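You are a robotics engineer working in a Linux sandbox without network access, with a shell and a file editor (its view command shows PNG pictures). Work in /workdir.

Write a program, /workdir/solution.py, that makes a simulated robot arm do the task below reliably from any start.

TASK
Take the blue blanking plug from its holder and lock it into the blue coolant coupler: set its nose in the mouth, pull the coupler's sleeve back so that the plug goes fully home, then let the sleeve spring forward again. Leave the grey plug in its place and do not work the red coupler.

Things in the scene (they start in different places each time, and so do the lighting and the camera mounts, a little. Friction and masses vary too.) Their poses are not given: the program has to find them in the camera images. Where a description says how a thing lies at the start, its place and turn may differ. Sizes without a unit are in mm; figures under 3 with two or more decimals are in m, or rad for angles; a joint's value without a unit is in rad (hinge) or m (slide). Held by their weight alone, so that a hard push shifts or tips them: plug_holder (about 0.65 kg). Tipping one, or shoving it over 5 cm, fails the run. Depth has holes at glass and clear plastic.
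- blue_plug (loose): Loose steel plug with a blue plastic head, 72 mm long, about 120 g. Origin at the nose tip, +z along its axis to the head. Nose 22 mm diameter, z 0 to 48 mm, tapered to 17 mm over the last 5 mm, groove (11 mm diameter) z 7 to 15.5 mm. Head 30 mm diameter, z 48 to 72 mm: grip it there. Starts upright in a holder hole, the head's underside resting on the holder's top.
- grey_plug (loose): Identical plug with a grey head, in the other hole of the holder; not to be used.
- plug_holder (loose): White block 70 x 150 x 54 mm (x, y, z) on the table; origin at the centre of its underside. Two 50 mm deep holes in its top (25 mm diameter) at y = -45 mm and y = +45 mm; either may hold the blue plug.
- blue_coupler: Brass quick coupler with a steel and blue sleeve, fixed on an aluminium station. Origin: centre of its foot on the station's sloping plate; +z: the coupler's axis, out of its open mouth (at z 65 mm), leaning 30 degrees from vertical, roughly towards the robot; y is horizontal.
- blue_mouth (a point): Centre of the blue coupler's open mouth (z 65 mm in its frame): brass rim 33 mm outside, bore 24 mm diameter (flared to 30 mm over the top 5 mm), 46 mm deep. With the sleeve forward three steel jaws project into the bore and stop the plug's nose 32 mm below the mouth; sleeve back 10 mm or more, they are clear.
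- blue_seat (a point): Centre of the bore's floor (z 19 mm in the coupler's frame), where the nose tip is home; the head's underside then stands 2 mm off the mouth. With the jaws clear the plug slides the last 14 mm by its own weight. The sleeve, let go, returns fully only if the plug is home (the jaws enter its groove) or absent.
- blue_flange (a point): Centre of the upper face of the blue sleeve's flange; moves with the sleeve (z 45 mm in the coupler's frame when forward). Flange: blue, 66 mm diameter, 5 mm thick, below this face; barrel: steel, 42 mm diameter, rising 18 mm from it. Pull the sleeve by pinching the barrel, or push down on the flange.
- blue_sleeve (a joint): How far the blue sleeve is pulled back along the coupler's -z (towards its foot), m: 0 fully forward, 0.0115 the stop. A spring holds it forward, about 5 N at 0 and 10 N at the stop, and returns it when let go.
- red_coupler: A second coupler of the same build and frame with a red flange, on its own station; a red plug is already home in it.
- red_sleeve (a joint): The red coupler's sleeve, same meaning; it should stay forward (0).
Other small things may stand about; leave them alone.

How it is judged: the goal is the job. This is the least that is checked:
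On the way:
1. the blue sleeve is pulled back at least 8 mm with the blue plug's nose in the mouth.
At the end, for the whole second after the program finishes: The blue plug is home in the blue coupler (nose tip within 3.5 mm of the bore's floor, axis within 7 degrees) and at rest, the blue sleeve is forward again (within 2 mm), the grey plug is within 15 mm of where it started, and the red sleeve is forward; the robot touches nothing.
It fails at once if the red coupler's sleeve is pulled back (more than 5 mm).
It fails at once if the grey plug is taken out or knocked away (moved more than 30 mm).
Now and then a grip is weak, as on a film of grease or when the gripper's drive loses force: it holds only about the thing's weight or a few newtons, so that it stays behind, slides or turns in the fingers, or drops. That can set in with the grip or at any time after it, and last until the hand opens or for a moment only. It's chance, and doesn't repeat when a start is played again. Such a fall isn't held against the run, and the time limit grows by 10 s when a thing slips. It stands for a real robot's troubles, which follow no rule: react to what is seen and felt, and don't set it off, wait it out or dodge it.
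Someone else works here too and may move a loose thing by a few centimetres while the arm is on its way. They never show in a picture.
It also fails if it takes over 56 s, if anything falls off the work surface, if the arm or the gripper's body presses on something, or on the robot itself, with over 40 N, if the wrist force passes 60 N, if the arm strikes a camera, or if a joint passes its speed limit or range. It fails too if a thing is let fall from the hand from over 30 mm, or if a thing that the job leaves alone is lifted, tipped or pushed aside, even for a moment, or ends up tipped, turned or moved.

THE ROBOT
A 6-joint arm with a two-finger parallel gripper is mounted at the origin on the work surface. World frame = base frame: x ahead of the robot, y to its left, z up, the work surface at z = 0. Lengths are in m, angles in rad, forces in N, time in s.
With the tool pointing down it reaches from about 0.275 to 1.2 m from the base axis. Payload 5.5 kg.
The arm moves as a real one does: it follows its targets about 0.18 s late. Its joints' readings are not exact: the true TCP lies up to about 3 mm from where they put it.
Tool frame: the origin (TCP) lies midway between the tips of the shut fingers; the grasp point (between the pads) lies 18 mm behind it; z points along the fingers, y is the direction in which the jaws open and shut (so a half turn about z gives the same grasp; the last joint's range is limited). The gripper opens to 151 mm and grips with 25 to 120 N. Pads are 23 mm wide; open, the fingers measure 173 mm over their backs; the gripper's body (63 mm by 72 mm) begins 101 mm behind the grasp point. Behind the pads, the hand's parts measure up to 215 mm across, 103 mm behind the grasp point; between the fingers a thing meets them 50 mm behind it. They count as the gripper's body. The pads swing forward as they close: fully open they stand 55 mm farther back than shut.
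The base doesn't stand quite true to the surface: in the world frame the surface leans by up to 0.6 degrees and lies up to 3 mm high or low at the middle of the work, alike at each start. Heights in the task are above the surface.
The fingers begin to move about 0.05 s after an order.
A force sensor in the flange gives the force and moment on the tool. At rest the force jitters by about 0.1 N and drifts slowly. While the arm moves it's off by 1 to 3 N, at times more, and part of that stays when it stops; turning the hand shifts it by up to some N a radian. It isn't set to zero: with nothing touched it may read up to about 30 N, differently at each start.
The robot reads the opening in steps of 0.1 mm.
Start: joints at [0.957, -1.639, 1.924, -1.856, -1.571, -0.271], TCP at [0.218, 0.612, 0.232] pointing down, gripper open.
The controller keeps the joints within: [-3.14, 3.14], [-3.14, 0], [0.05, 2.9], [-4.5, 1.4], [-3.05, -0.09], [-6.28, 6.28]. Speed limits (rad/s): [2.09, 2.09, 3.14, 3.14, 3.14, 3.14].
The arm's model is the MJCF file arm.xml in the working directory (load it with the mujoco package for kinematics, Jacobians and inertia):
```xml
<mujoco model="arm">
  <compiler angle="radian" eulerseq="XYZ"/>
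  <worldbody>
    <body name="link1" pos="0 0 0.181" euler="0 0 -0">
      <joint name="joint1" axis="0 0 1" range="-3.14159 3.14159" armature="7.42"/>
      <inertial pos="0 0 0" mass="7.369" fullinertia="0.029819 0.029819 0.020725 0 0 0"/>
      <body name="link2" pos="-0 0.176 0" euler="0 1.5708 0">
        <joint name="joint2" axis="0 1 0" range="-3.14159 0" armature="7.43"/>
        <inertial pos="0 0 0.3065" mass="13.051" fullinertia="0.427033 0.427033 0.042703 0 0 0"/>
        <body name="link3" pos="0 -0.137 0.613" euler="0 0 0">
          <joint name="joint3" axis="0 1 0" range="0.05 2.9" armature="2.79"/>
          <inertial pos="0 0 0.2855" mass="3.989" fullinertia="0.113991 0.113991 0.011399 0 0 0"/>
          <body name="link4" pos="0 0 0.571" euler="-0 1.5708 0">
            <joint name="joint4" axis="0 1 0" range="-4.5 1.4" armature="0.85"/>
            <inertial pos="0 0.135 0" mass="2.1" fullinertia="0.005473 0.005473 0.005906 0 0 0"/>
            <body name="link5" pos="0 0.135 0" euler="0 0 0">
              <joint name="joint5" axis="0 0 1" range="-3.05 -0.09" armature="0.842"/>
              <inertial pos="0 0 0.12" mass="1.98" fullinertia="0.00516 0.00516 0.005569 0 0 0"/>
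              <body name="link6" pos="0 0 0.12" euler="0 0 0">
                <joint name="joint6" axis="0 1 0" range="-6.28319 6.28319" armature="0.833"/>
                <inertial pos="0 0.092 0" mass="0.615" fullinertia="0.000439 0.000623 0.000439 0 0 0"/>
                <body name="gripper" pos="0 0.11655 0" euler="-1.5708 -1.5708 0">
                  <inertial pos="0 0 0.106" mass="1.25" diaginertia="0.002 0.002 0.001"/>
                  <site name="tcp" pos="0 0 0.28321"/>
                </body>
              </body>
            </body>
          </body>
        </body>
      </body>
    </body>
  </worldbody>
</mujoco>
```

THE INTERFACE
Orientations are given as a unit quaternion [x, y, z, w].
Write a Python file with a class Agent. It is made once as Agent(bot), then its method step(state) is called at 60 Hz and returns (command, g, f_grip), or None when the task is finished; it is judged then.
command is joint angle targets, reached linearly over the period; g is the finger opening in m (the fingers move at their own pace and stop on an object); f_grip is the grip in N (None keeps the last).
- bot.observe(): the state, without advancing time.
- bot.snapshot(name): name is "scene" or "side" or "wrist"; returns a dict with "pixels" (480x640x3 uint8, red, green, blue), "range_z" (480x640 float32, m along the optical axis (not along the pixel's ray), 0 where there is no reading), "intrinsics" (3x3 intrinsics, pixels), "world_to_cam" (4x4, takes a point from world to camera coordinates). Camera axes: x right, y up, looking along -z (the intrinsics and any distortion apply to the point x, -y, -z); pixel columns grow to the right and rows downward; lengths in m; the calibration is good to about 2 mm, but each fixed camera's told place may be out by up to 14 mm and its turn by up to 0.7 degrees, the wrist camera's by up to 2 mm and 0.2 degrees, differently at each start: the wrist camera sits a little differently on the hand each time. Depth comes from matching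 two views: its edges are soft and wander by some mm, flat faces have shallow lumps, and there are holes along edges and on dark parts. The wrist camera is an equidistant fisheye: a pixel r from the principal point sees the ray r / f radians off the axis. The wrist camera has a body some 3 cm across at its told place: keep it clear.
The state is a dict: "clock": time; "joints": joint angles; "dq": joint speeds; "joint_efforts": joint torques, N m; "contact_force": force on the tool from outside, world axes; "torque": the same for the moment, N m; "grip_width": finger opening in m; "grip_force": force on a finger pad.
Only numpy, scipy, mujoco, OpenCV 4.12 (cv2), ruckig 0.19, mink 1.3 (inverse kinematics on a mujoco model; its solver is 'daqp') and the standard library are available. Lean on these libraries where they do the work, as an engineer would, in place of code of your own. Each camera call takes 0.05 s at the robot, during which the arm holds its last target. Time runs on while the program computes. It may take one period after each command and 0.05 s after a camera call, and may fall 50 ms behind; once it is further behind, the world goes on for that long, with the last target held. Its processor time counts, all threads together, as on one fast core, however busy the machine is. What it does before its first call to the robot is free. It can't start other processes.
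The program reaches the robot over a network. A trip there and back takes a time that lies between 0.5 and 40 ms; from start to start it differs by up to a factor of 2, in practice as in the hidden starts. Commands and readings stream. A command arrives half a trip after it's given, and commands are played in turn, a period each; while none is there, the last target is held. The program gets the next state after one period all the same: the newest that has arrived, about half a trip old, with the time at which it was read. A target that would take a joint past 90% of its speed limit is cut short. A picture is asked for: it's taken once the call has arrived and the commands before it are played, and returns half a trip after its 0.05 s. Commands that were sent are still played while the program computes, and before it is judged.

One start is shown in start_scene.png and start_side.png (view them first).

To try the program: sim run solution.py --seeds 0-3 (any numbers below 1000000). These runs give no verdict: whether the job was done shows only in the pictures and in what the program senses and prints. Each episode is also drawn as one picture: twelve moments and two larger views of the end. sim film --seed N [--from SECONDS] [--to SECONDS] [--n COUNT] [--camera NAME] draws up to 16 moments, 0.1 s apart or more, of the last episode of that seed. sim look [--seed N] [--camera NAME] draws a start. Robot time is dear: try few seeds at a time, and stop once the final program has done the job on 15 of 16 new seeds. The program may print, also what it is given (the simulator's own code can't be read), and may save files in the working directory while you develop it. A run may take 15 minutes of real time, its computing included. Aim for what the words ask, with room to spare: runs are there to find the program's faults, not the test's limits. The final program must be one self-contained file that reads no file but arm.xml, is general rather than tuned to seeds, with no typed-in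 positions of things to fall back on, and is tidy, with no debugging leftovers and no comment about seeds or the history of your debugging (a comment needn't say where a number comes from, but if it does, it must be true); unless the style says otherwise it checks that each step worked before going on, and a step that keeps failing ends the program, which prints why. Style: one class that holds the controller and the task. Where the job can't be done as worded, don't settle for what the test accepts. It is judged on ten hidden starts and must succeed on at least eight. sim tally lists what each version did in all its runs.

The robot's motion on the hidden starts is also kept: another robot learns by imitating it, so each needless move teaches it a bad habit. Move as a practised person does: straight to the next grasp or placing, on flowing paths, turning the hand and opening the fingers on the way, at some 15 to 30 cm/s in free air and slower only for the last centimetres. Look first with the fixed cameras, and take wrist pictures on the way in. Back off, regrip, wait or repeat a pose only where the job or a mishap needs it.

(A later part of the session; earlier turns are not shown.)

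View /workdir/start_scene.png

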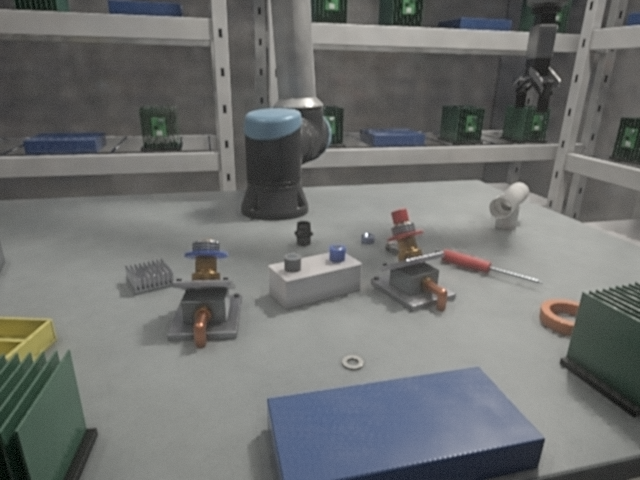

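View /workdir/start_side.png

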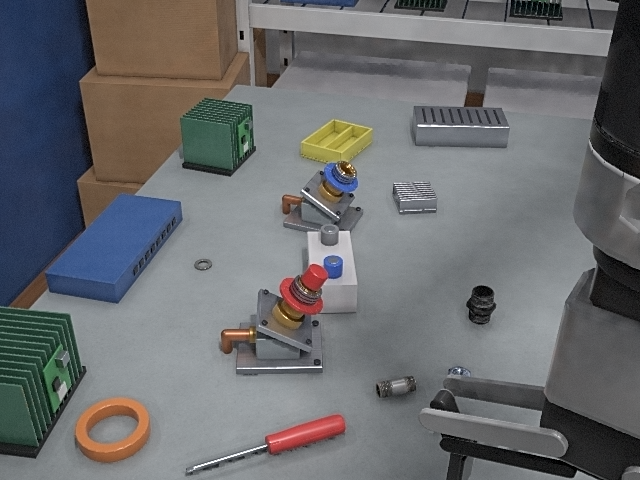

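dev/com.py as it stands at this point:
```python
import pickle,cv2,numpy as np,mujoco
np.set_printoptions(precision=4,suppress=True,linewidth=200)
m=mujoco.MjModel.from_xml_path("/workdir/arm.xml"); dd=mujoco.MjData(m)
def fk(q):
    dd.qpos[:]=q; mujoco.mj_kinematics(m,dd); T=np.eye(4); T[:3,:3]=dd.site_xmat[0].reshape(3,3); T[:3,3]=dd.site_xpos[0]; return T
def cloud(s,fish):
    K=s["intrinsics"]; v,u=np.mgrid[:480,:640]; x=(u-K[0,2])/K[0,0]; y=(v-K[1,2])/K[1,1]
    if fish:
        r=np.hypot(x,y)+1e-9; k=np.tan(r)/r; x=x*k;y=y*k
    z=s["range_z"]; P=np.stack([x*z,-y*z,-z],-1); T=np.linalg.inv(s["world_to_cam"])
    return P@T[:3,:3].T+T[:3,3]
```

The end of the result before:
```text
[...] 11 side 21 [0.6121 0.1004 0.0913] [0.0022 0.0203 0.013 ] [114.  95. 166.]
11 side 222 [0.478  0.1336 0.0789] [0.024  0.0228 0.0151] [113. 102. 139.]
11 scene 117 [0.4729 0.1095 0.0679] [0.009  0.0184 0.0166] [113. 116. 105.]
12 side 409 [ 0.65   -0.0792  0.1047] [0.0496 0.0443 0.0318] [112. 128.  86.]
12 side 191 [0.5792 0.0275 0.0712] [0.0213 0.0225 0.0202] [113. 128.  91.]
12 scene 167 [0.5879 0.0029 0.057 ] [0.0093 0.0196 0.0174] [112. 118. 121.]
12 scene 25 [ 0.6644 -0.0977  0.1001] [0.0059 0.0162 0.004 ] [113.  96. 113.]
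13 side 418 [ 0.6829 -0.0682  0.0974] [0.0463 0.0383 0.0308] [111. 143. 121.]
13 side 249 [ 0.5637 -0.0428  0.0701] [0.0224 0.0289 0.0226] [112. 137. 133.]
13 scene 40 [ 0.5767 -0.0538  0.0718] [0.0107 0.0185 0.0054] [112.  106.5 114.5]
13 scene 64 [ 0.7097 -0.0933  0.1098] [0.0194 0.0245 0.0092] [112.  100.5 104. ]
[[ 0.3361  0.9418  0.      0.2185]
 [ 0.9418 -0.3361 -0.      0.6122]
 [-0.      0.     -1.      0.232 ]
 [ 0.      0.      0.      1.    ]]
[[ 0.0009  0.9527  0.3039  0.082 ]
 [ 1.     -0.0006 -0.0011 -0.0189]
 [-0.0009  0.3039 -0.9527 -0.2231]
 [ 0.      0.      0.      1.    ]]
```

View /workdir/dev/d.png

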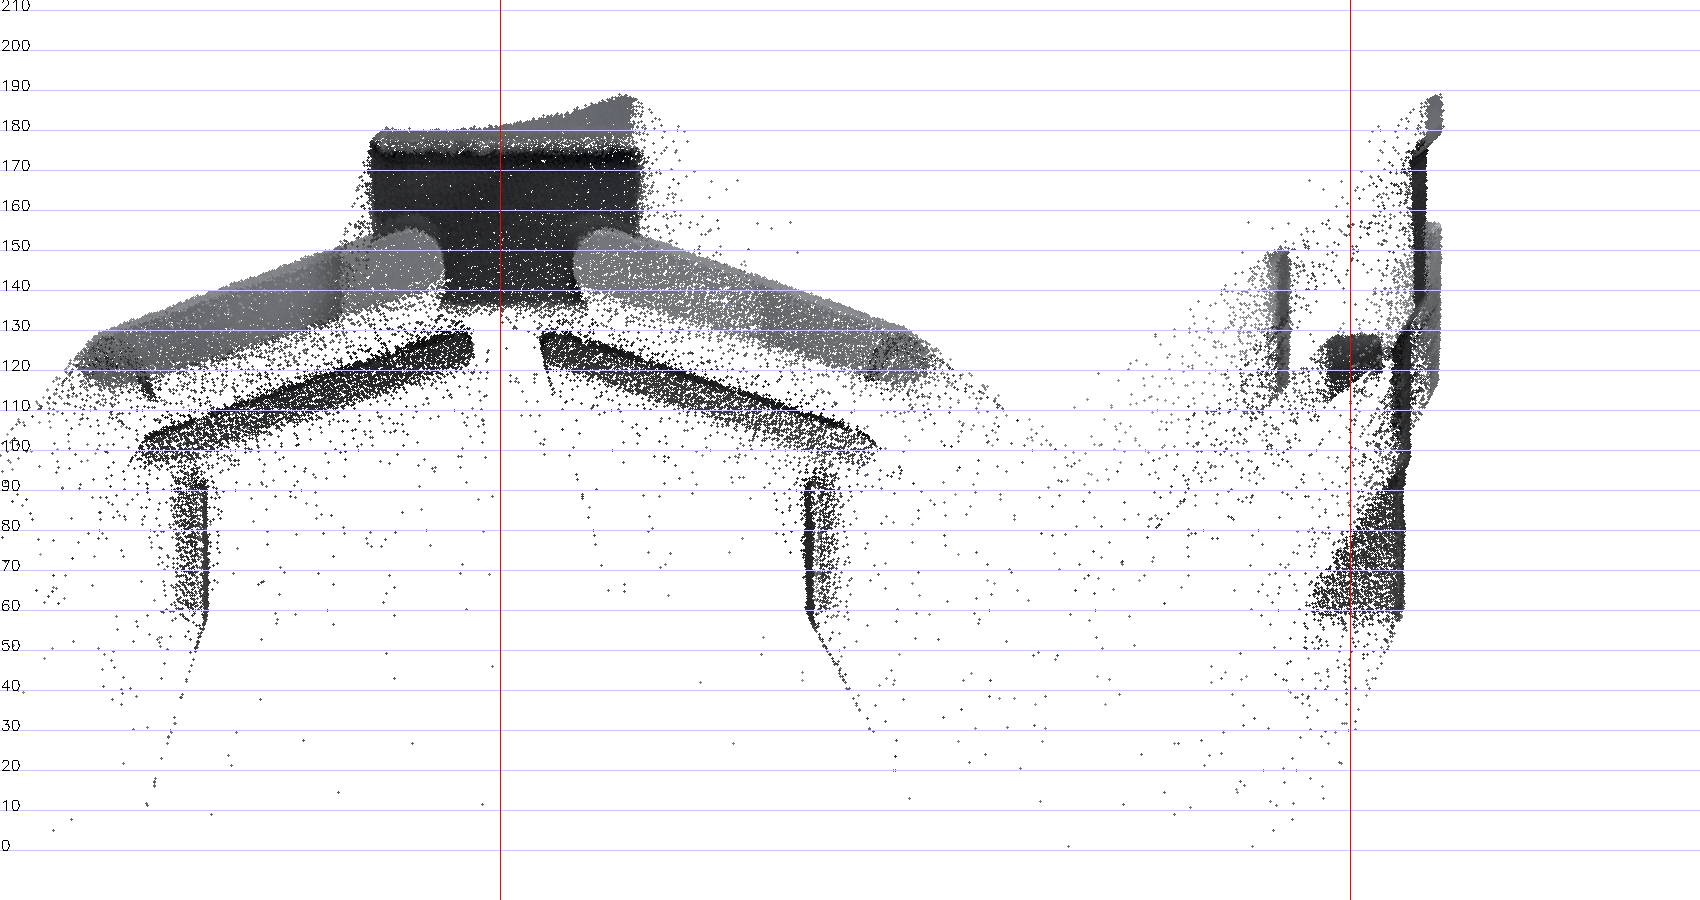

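```bash
cd /workdir; cat > dev/explore.py <<'E'
import pickle, time, numpy as np, cv2, mujoco, mink, ruckig
from scipy.spatial.transform import Rotation as Rot
DT=1/60
def cloud(s,fish):
    K=s["intrinsics"]; v,u=np.mgrid[:480,:640]; x=(u-K[0,2])/K[0,0]; y=(v-K[1,2])/K[1,1]
    if fish:
        r=np.hypot(x,y)+1e-9; k=np.tan(r)/r; x=x*k;y=y*k
    z=s["range_z"]; P=np.stack([x*z,-y*z,-z],-1); T=np.linalg.inv(s["world_to_cam"])
    return P@T[:3,:3].T+T[:3,3]
def blobs(s,fish):
    P=cloud(s,fish); hsv=cv2.cvtColor(s["pixels"],cv2.COLOR_RGB2HSV)
    M=(hsv[...,0]>100)&(hsv[...,0]<130)&(hsv[...,1]>70)&(hsv[...,2]>30)&(s["range_z"]>0)&(P[...,0]>.25)&(P[...,0]<.78)&(P[...,2]>.03)&(P[...,2]<.15)&(abs(P[...,1])<.6)
    n,L,st,_=cv2.connectedComponentsWithStats(M.astype(np.uint8))
    return [P[L==k] for k in range(1,n) if st[k,4]>80]
class Agent:
    def __init__(s,bot):
        s.bot=bot; s.model=mujoco.MjModel.from_xml_path("arm.xml"); s.cfg=mink.Configuration(s.model)
        s.ft=mink.FrameTask("tcp","site",1.0,1.0); s.strokes=[]; s.g=.15; s.log=[]; s.pics=[]; s.task=s.run()
    def move(s,p,R,v=.25,w=1.):
        dp=p-s.gp; dr=Rot.from_matrix(R@s.gR.T).as_rotvec(); s.gp,s.gR=p,R
        L=max(np.linalg.norm(dp)/v,np.linalg.norm(dr)/w,1e-3)
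        i=ruckig.InputParameter(1); i.target_position=[L]; i.max_velocity=[1]; i.max_acceleration=[4]; i.max_jerk=[25]
        t=ruckig.Trajectory(1); ruckig.Ruckig(1).calculate(i,t); s.strokes.append([t,0,dp/L,dr/L,L])
    def left(s): return max([k[0].duration-k[1] for k in s.strokes],default=0)
    def until(s,t):
        while s.left()>t: yield
    def wait(s,t):
        for _ in range(int(t*60)): yield
    def snap(s,tag,n="wrist"):
        p=s.bot.snapshot(n); s.pics.append((tag,n,p,s.st,s.bot.observe())); return p
    def step(s,st):
        s.st=st
        try: next(s.task)
        except StopIteration:
            f="/workdir/dev/data/ex_%d.pkl"%time.time_ns(); pickle.dump((s.log,s.pics),open(f,"wb")); print(f); return None
        p,R=s.gp.copy(),s.gR
        for k in s.strokes[::-1]:
            k[1]+=DT; r=k[4]-k[0].at_time(min(k[1],k[0].duration))[0][0]; p-=r*k[2]; R=Rot.from_rotvec(-r*k[3]).as_matrix()@R
        s.strokes=[k for k in s.strokes if k[1]<k[0].duration]
        s.ft.set_target(mink.SE3.from_rotation_and_translation(mink.SO3.from_matrix(R),p))
        for _ in range(2): s.cfg.integrate_inplace(mink.solve_ik(s.cfg,[s.ft],DT,"daqp",1e-8),DT)
        s.log.append((st,s.cfg.q.copy(),p,R,s.g))
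        return s.cfg.q.copy(),s.g,35
    def run(s):
        s.cfg.update(s.st["joints"]); T=s.cfg.get_transform_frame_to_world("tcp","site"); s.gp=T.translation().copy(); s.gR=T.rotation().as_matrix()
        b=sorted([np.median(x,0) for x in blobs(s.snap("start","side"),False)],key=lambda p:p[2]); plug,fl=b[-2],b[-1]; print(b)
        az=np.arctan2(fl[1],fl[0]); c,n=np.cos(az),np.sin(az); R=np.array([[c,n,0],[n,-c,0],[0,0,-1.]])
        s.move(np.r_[plug[:2],.2],R); s.g=.055
        for t in (1.2,.8,.4):
            yield from s.until(t); s.snap("way%.1f"%t)
        yield from s.until(0); yield from s.wait(.5)
        def head(p):
            x=min(blobs(p,True),key=lambda x:np.linalg.norm(np.median(x,0)-plug)); top=np.percentile(x[:,2],75); x=x[abs(x[:,2]-top)<.003]; return x.mean(0)
        plug=head(s.snap("high")); print(plug)
        s.move(plug+[0,0,.025],R,.15); yield from s.until(.5); s.snap("down"); yield from s.until(0); yield from s.wait(.5)
        plug=head(s.snap("low")); print(plug)
        s.move(plug-[0,0,.020],R,.08); yield from s.until(0); yield from s.wait(.4); s.snap("around")
        s.g=0; yield from s.wait(.7); s.snap("gripped")
        s.move(s.gp+[0,0,.15],R,.2); yield from s.until(.3); s.snap("lifting")
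        Rc=R@Rot.from_rotvec([0,np.pi/6,0]).as_matrix(); a=-Rc[:,2]; print(a)
        s.move(fl+a*.15,Rc); yield from s.until(.4); s.snap("carry"); yield from s.until(0); yield from s.wait(.5); s.snap("far"); s.snap("far","side")
        s.move(fl+a*.105,Rc,.1); yield from s.until(0); yield from s.wait(.5); s.snap("near"); s.snap("near","side"); s.snap("near","scene")
E
time sim run dev/explore.py --seeds 3-4
```

```text
seed 3: ran (13.27 s, 0.09 s of it while the program computed)
  peaks (forces smoothed over 0.04 s; joint_speed as a share of its limit): {'wrist_N': 8.46, 'joint_speed': 0.6}
  printed:
    [array([0.51822811, 0.03673763, 0.0780102 ]), array([ 0.50769806, -0.08186697,  0.10939177])]
    [0.52314075 0.01716346 0.07929065]
    [0.52313272 0.01770052 0.07868506]
    [-0.49362359  0.07959744  0.8660254 ]
    /workdir/dev/data/ex_1799213241489532780.pkl
seed 4: ran (13.4 s, 0.09 s of it while the program computed)
  peaks (forces smoothed over 0.04 s; joint_speed as a share of its limit): {'wrist_N': 8.26, 'joint_speed': 0.26}
  printed:
    [array([0.49896469, 0.0551372 , 0.05860146]), array([0.60157988, 0.27426854, 0.08831552])]
    [0.50172925 0.04663945 0.07623925]
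    [0.5020887  0.04725517 0.07590397]
    [-0.45494844 -0.20741725  0.8660254 ]
    /workdir/dev/data/ex_1799213241519358108.pkl
seed 3 drawn, picture: /workdir/pics/film_16_3.png
seed 4 drawn, picture: /workdir/pics/film_16_4.png
2 run

real	0m17.993s
user	0m0.014s
sys	0m0.013s
```

```bash
cd /workdir/dev; mv data/ex_1799213241489532780.pkl data/e3.pkl; mv data/ex_1799213241519358108.pkl data/e4.pkl; cat > v3.py <<'E'
from com import *
import sys
log,pics=pickle.load(open(sys.argv[1],"rb"))
ims=[]
for tag,n,p,st,af in pics[1:]:
    im=p["pixels"][:,:,::-1].copy(); cv2.putText(im,tag,(5,20),0,.7,(0,255,255),2); ims.append(cv2.resize(im,(480,360),interpolation=cv2.INTER_AREA))
    if n=="wrist":
        C=np.linalg.inv(p["world_to_cam"])
        print(tag,st["clock"],af["clock"],(np.linalg.inv(fk(st["joints"]))@C)[:3,3],(np.linalg.inv(fk(af["joints"]))@C)[:3,3],st["grip_width"])
while len(ims)%4: ims.append(ims[0]*0)
cv2.imwrite("d.png",np.vstack([np.hstack(ims[i:i+4]) for i in range(0,len(ims),4)]))
for st,q,p,R,g in log[::8]: print("%.2f"%st["clock"],p*1000,(fk(st["joints"])[:3,3]-p)*1000,st["contact_force"].round(1),g,round(st["grip_width"],4),round(st["grip_force"],1))
E
python v3.py data/e3.pkl
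```

View /workdir/dev/d.png

```text
way1.2 1.875 1.9333 [ 0.0822 -0.014  -0.2229] [ 0.0811 -0.031  -0.2236] 0.054978
way0.8 2.3333 2.4 [ 0.0831 -0.0142 -0.2229] [ 0.0783 -0.0328 -0.2237] 0.054978
way0.4 2.8 2.8667 [ 0.0839 -0.0145 -0.2229] [ 0.0759 -0.0318 -0.2237] 0.054978
high 3.7667 3.8333 [ 0.082  -0.0189 -0.2231] [ 0.082  -0.0189 -0.2231] 0.054978
down 4.4 4.4667 [ 0.0822 -0.0184 -0.2209] [ 0.0814 -0.0202 -0.2299] 0.054978
low 5.4667 5.5333 [ 0.082  -0.0189 -0.2231] [ 0.082  -0.0189 -0.2231] 0.054978
around 6.9167 6.9833 [ 0.082  -0.0189 -0.2231] [ 0.082  -0.0189 -0.2231] 0.054978
gripped 7.6833 7.7417 [ 0.082  -0.0189 -0.2231] [ 0.082  -0.0189 -0.2231] 0.027642
lifting 8.6083 8.675 [ 0.082  -0.0189 -0.2264] [ 0.082  -0.0189 -0.2133] 0.02754
carry 9.225 9.2917 [ 0.0767 -0.0158 -0.2257] [ 0.098  -0.0281 -0.2144] 0.02754
far 10.1917 10.2583 [ 0.082  -0.0189 -0.2231] [ 0.082  -0.0189 -0.2231] 0.02754
near 11.6833 11.75 [ 0.082  -0.0189 -0.2231] [ 0.082  -0.0189 -0.2231] 0.02754
0.00 [218.4926 612.1903 232.0097] [-0.0022  0.0043  0.0002] [3.7 0.2 0.8] 0.055 0.1508 0.0
0.19 [220.1125 609.0804 231.8367] [-1.5566  3.0711  0.1853] [4.  0.3 0.9] 0.055 0.1446 0.0
0.33 [228.5028 592.972  230.9407] [-8.9171 17.1573  0.9532] [3.  0.8 0.3] 0.055 0.127 0.0
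0.46 [242.906  565.3198 229.4025] [-17.7472  34.1952   1.8588] [2.2 0.3 0.2] 0.055 0.1033 0.0
0.59 [258.2859 535.7923 227.76  ] [-21.6239  42.2174   2.4504] [ 2.8  1.3 -0.2] 0.055 0.0778 0.0
0.72 [273.6659 506.2648 226.1176] [-22.586   44.4764   2.6725] [ 3.7  1.  -0.3] 0.055 0.0566 0.0
0.86 [289.0458 476.7374 224.4751] [-22.7613  45.0486   2.746 ] [ 3.9  1.2 -0.3] 0.055 0.055 0.0
0.99 [304.4258 447.2099 222.8326] [-22.7874  45.1876   2.7518] [ 4.3  0.  -0.3] 0.055 0.055 0.0
1.12 [319.8057 417.6825 221.1902] [-22.7886  45.2279   2.7347] [ 4.2 -0.2 -1. ] 0.055 0.055 0.0
1.26 [335.1857 388.155  219.5477] [-22.7909  45.251    2.7087] [ 3.8 -0.9 -0.2] 0.055 0.055 0.0
1.39 [350.5656 358.6276 217.9052] [-22.7936  45.2791   2.6815] [ 3.6 -0.3  1.2] 0.055 0.055 0.0
1.52 [365.9455 329.1001 216.2627] [-22.7676  45.3273   2.6996] [ 3.2 -1.6 -0.1] 0.055 0.055 0.0
1.66 [381.3255 299.5726 214.6203] [-22.8069  45.3479   2.6263] [3.4 0.4 0.6] 0.055 0.055 0.0
1.79 [396.7054 270.0452 212.9778] [-22.819   45.3949   2.6004] [ 4.6 -1.6  0.5] 0.055 0.055 0.0
1.98 [412.0854 240.5177 211.3353] [-16.8639  33.837    1.9056] [ 5.5 -2.6 -0.2] 0.055 0.055 0.0
2.12 [427.4653 210.9903 209.6928] [-20.9479  41.2797   2.32  ] [ 2.7 -0.8  0.8] 0.055 0.055 0.0
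2.25 [442.8452 181.4628 208.0504] [-22.456   44.4236   2.4894] [ 4.1 -0.6  0.4] 0.055 0.055 0.0
2.45 [458.2252 151.9353 206.4079] [-16.1733  32.4341   1.773 ] [ 4.7 -3.1 -0. ] 0.055 0.055 0.0
2.58 [473.6051 122.4079 204.7654] [-20.797   40.901    2.2718] [ 3.7 -0.4 -1. ] 0.055 0.055 0.0
2.72 [488.9851  92.8804 203.123 ] [-22.4606  44.3999   2.503 ] [ 4.3 -0.4 -0.2] 0.055 0.055 0.0
2.92 [504.0717  63.916  201.5118] [-15.9184  31.9096   1.8134] [ 4.4 -2.5 -0.9] 0.055 0.055 0.0
3.05 [514.8498  43.2235 200.3608] [-16.213   32.0028   1.8043] [ 3.1 -1.4  0.4] 0.055 0.055 0.0
3.18 [518.1318  36.9225 200.0103] [-8.7981 17.6508  1.0196] [ 4.  -1.9 -0.2] 0.055 0.055 0.0
3.32 [518.2281  36.7376 200.    ] [-2.7418  5.5787  0.3112] [ 4.2 -2.7  0.3] 0.055 0.055 0.0
3.45 [518.2281  36.7376 200.    ] [-0.7097  1.4214  0.0575] [ 3.5 -1.8  0.1] 0.055 0.055 0.0
3.58 [518.2281  36.7376 200.    ] [-0.1763  0.3457  0.0053] [ 3.4 -1.3  0. ] 0.055 0.055 0.0
3.72 [518.2281  36.7376 200.    ] [-0.0451  0.0833 -0.0004] [ 3.3 -1.4  0.1] 0.055 0.055 0.0
3.92 [518.2595  36.6126 199.3884] [-0.0353  0.1328  0.6117] [ 3.3 -1.2 -0. ] 0.055 0.055 0.0
4.05 [518.6145  35.1981 192.4722] [-0.3143  1.4351  7.1028] [ 3.1 -1.2  0.6] 0.055 0.055 0.0
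4.18 [519.4486  31.8746 176.222 ] [-0.7569  3.824  19.1159] [ 4.  -0.8  0.5] 0.055 0.055 0.0
4.32 [520.4505  27.8825 156.7021] [-1.1246  5.4001 26.723 ] [ 3.7 -1.3  0.6] 0.055 0.055 0.0
4.52 [521.455   23.8801 137.1324] [-1.0103  4.2673 20.8095] [ 3.3 -1.2 -1.3] 0.055 0.055 0.0
4.65 [522.4123  20.0659 118.4825] [-1.1551  5.2633 25.9175] [ 3.4 -0.7  0.8] 0.055 0.055 0.0
4.78 [523.0071  17.6961 106.8951] [-0.8492  4.2215 20.9046] [ 3.8 -2.1  0.2] 0.055 0.055 0.0
4.92 [523.14    17.1664 104.3052] [-0.5099  1.9745  9.4985] [ 3.5 -1.7 -1.2] 0.055 0.055 0.0
5.05 [523.1407  17.1635 104.2907] [-0.301   0.6139  2.6606] [ 4.3 -1.7 -0.7] 0.055 0.055 0.0
5.18 [523.1407  17.1635 104.2907] [-0.1149  0.1653  0.6372] [ 4.2 -1.3 -0.4] 0.055 0.055 0.0
5.32 [523.1407  17.1635 104.2907] [-0.0334  0.0404  0.1512] [ 3.9 -1.3  0.3] 0.055 0.055 0.0
5.45 [523.1407  17.1635 104.2907] [-0.008   0.0102  0.0355] [ 4.2 -1.   0.2] 0.055 0.055 0.0
5.65 [523.1406  17.1728 103.5006] [-0.0008 -0.0091  0.7878] [ 4.3 -1.   0. ] 0.055 0.055 0.0
5.78 [523.1397  17.2331  98.3762] [ 0.0527 -0.0724  5.4124] [ 4.4 -1.4  0.4] 0.055 0.055 0.0
5.92 [523.138   17.3472  88.6914] [ 0.1504 -0.1556 11.8454] [ 3.2 -1.2  0.1] 0.055 0.055 0.0
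6.05 [523.1361  17.4728  78.0258] [ 0.1605 -0.2106 15.1068] [ 3.5 -1.2  1.1] 0.055 0.055 0.0
6.18 [523.1343  17.5948  67.6599] [ 0.118  -0.2171 15.7209] [ 4.3 -1.7  0.7] 0.055 0.055 0.0
6.32 [523.1331  17.6776  60.6298] [ 0.066  -0.1683 12.5273] [ 3.7 -1.  -0.1] 0.055 0.055 0.0
6.45 [523.1327  17.7001  58.7192] [-0.0455 -0.0631  6.116 ] [ 3.7 -1.6  0.3] 0.055 0.055 0.0
6.58 [523.1327  17.7005  58.6851] [-0.1156  0.0057  1.7698] [ 3.6 -0.9  0.5] 0.055 0.055 0.0
6.72 [523.1327  17.7005  58.6851] [-0.0589  0.0109  0.4292] [ 3.6 -0.9  0.7] 0.055 0.055 0.0
6.85 [523.1327  17.7005  58.6851] [-0.0198  0.0055  0.1001] [ 3.5 -1.1  0.7] 0.055 0.055 0.0
7.05 [523.1327  17.7005  58.6851] [-0.0017 -0.0003  0.0111] [ 3.6 -1.   1. ] 0 0.055 0.0
7.18 [523.1327  17.7005  58.6851] [-0.0015 -0.0035  0.0015] [ 3.7 -1.   0.6] 0 0.0354 0.0
7.32 [523.1327  17.7005  58.6851] [ 0.3695 -0.1046  0.3646] [ 2.4 -1.1  6.2] 0 0.0276 34.6
7.45 [523.1327  17.7005  58.6851] [ 0.3707 -0.1062  0.3652] [ 2.6 -1.1  6.5] 0 0.0276 34.6
7.58 [523.1327  17.7005  58.6851] [ 0.3729 -0.1057  0.3663] [ 2.6 -1.4  6.3] 0 0.0276 34.6
7.78 [523.1327  17.7005  58.7892] [ 0.3711 -0.1033  0.2625] [ 2.7 -1.6  6.2] 0 0.0276 34.6
7.91 [523.1327  17.7005  63.8095] [ 0.3344 -0.0926 -4.6688] [ 4.3 -1.9  1.2] 0 0.0275 35.0
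8.04 [523.1327  17.7005  81.6959] [ -0.3269   0.0933 -19.9616] [ 3.7 -1.4 -2. ] 0 0.0275 35.2
8.18 [523.1327  17.7005 107.6851] [ -0.371    0.1002 -33.9502] [ 4.  -2.2 -3. ] 0 0.0275 35.2
8.31 [523.1327  17.7005 134.3517] [ -0.0148  -0.0029 -39.3114] [ 3.5 -1.6 -1.2] 0 0.0275 35.2
8.44 [523.1327  17.7005 161.0184] [  0.2683  -0.0846 -40.6899] [ 3.8 -1.2 -1.2] 0 0.0275 35.2
8.57 [523.1327  17.7005 186.8517] [  0.368   -0.1106 -40.1817] [ 4.9 -1.3 -1.7] 0 0.0275 35.2
8.78 [522.002   16.5932 204.4808] [  1.6748   0.9345 -23.363 ] [ 3.7 -0.9 -1.4] 0 0.0275 35.2
8.91 [512.5261   7.3132 212.2458] [ 10.0817   9.4656 -16.0511] [ 4.8 -1.1 -1.1] 0 0.0275 35.2
9.04 [492.6437 -12.158  219.1154] [ 23.9974  22.8518 -11.7999] [ 6.4  0.5 -1.2] 0 0.0275 35.2
9.18 [469.8718 -34.4591 226.9056] [ 31.6259  30.4014 -10.9599] [ 6.  -1.  -0.1] 0 0.0275 35.2
9.38 [448.5243 -55.365  234.2086] [23.6156 23.8495 -7.3548] [ 2.9 -0.7 -1.1] 0 0.0275 35.2
9.51 [436.0705 -67.5614 238.4691] [19.5221 20.8383 -6.0792] [ 4.5 -1.9 -0.4] 0 0.0275 35.2
9.64 [433.658  -69.924  239.2944] [ 7.2813  9.6789 -2.524 ] [ 1.3 -1.2 -1.2] 0 0.0275 35.2
9.78 [433.6545 -69.9274 239.2956] [ 1.5516  2.6335 -0.7463] [ 2.6 -1.4 -0.8] 0 0.0275 35.2
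9.91 [433.6545 -69.9274 239.2956] [ 0.2483  0.5533 -0.3481] [ 3.5 -1.4 -0.5] 0 0.0275 35.2
10.04 [433.6545 -69.9274 239.2956] [-0.0084  0.1367 -0.2289] [ 3.6 -0.9 -0.6] 0 0.0275 35.2
10.18 [433.6545 -69.9274 239.2956] [-0.061   0.0695 -0.2113] [ 3.7 -1.  -0.4] 0 0.0275 35.2
10.43 [434.1421 -70.006  238.4402] [-0.5567  0.1364  0.6411] [ 3.5 -0.9 -0.6] 0 0.0275 35.2
10.57 [437.3042 -70.5159 232.8925] [-3.3833  0.5501  5.659 ] [ 3.4 -0.8 -0.4] 0 0.0275 35.2
10.70 [443.2804 -71.4795 222.4077] [-7.25    1.0702 12.6879] [ 3.6 -1.6 -0.4] 0 0.0275 35.2
10.83 [449.7428 -72.5216 211.0699] [-9.16    1.2732 16.0618] [ 2.6 -0.6 -0.1] 0 0.0275 35.2
10.97 [454.3889 -73.2708 202.9187] [-7.9533  1.0754 13.7885] [ 3.7 -1.3 -0.9] 0 0.0275 35.2
11.10 [455.8232 -73.5021 200.4024] [-4.2471  0.6179  6.9825] [ 4.1 -1.4 -1.2] 0 0.0275 35.2
11.23 [455.8676 -73.5092 200.3244] [-1.4557  0.3167  1.9034] [ 3.4 -1.9 -0.8] 0 0.0275 35.2
11.37 [455.8676 -73.5092 200.3244] [-0.4639  0.1698  0.2764] [ 3.5 -1.1 -0.7] 0 0.0275 35.2
11.50 [455.8676 -73.5092 200.3244] [-0.1767  0.1095 -0.1011] [ 3.2 -1.1 -1.3] 0 0.0275 35.2
11.63 [455.8676 -73.5092 200.3244] [-0.1134  0.078  -0.1905] [ 3.1 -1.2 -0.9] 0 0.0275 35.2
```

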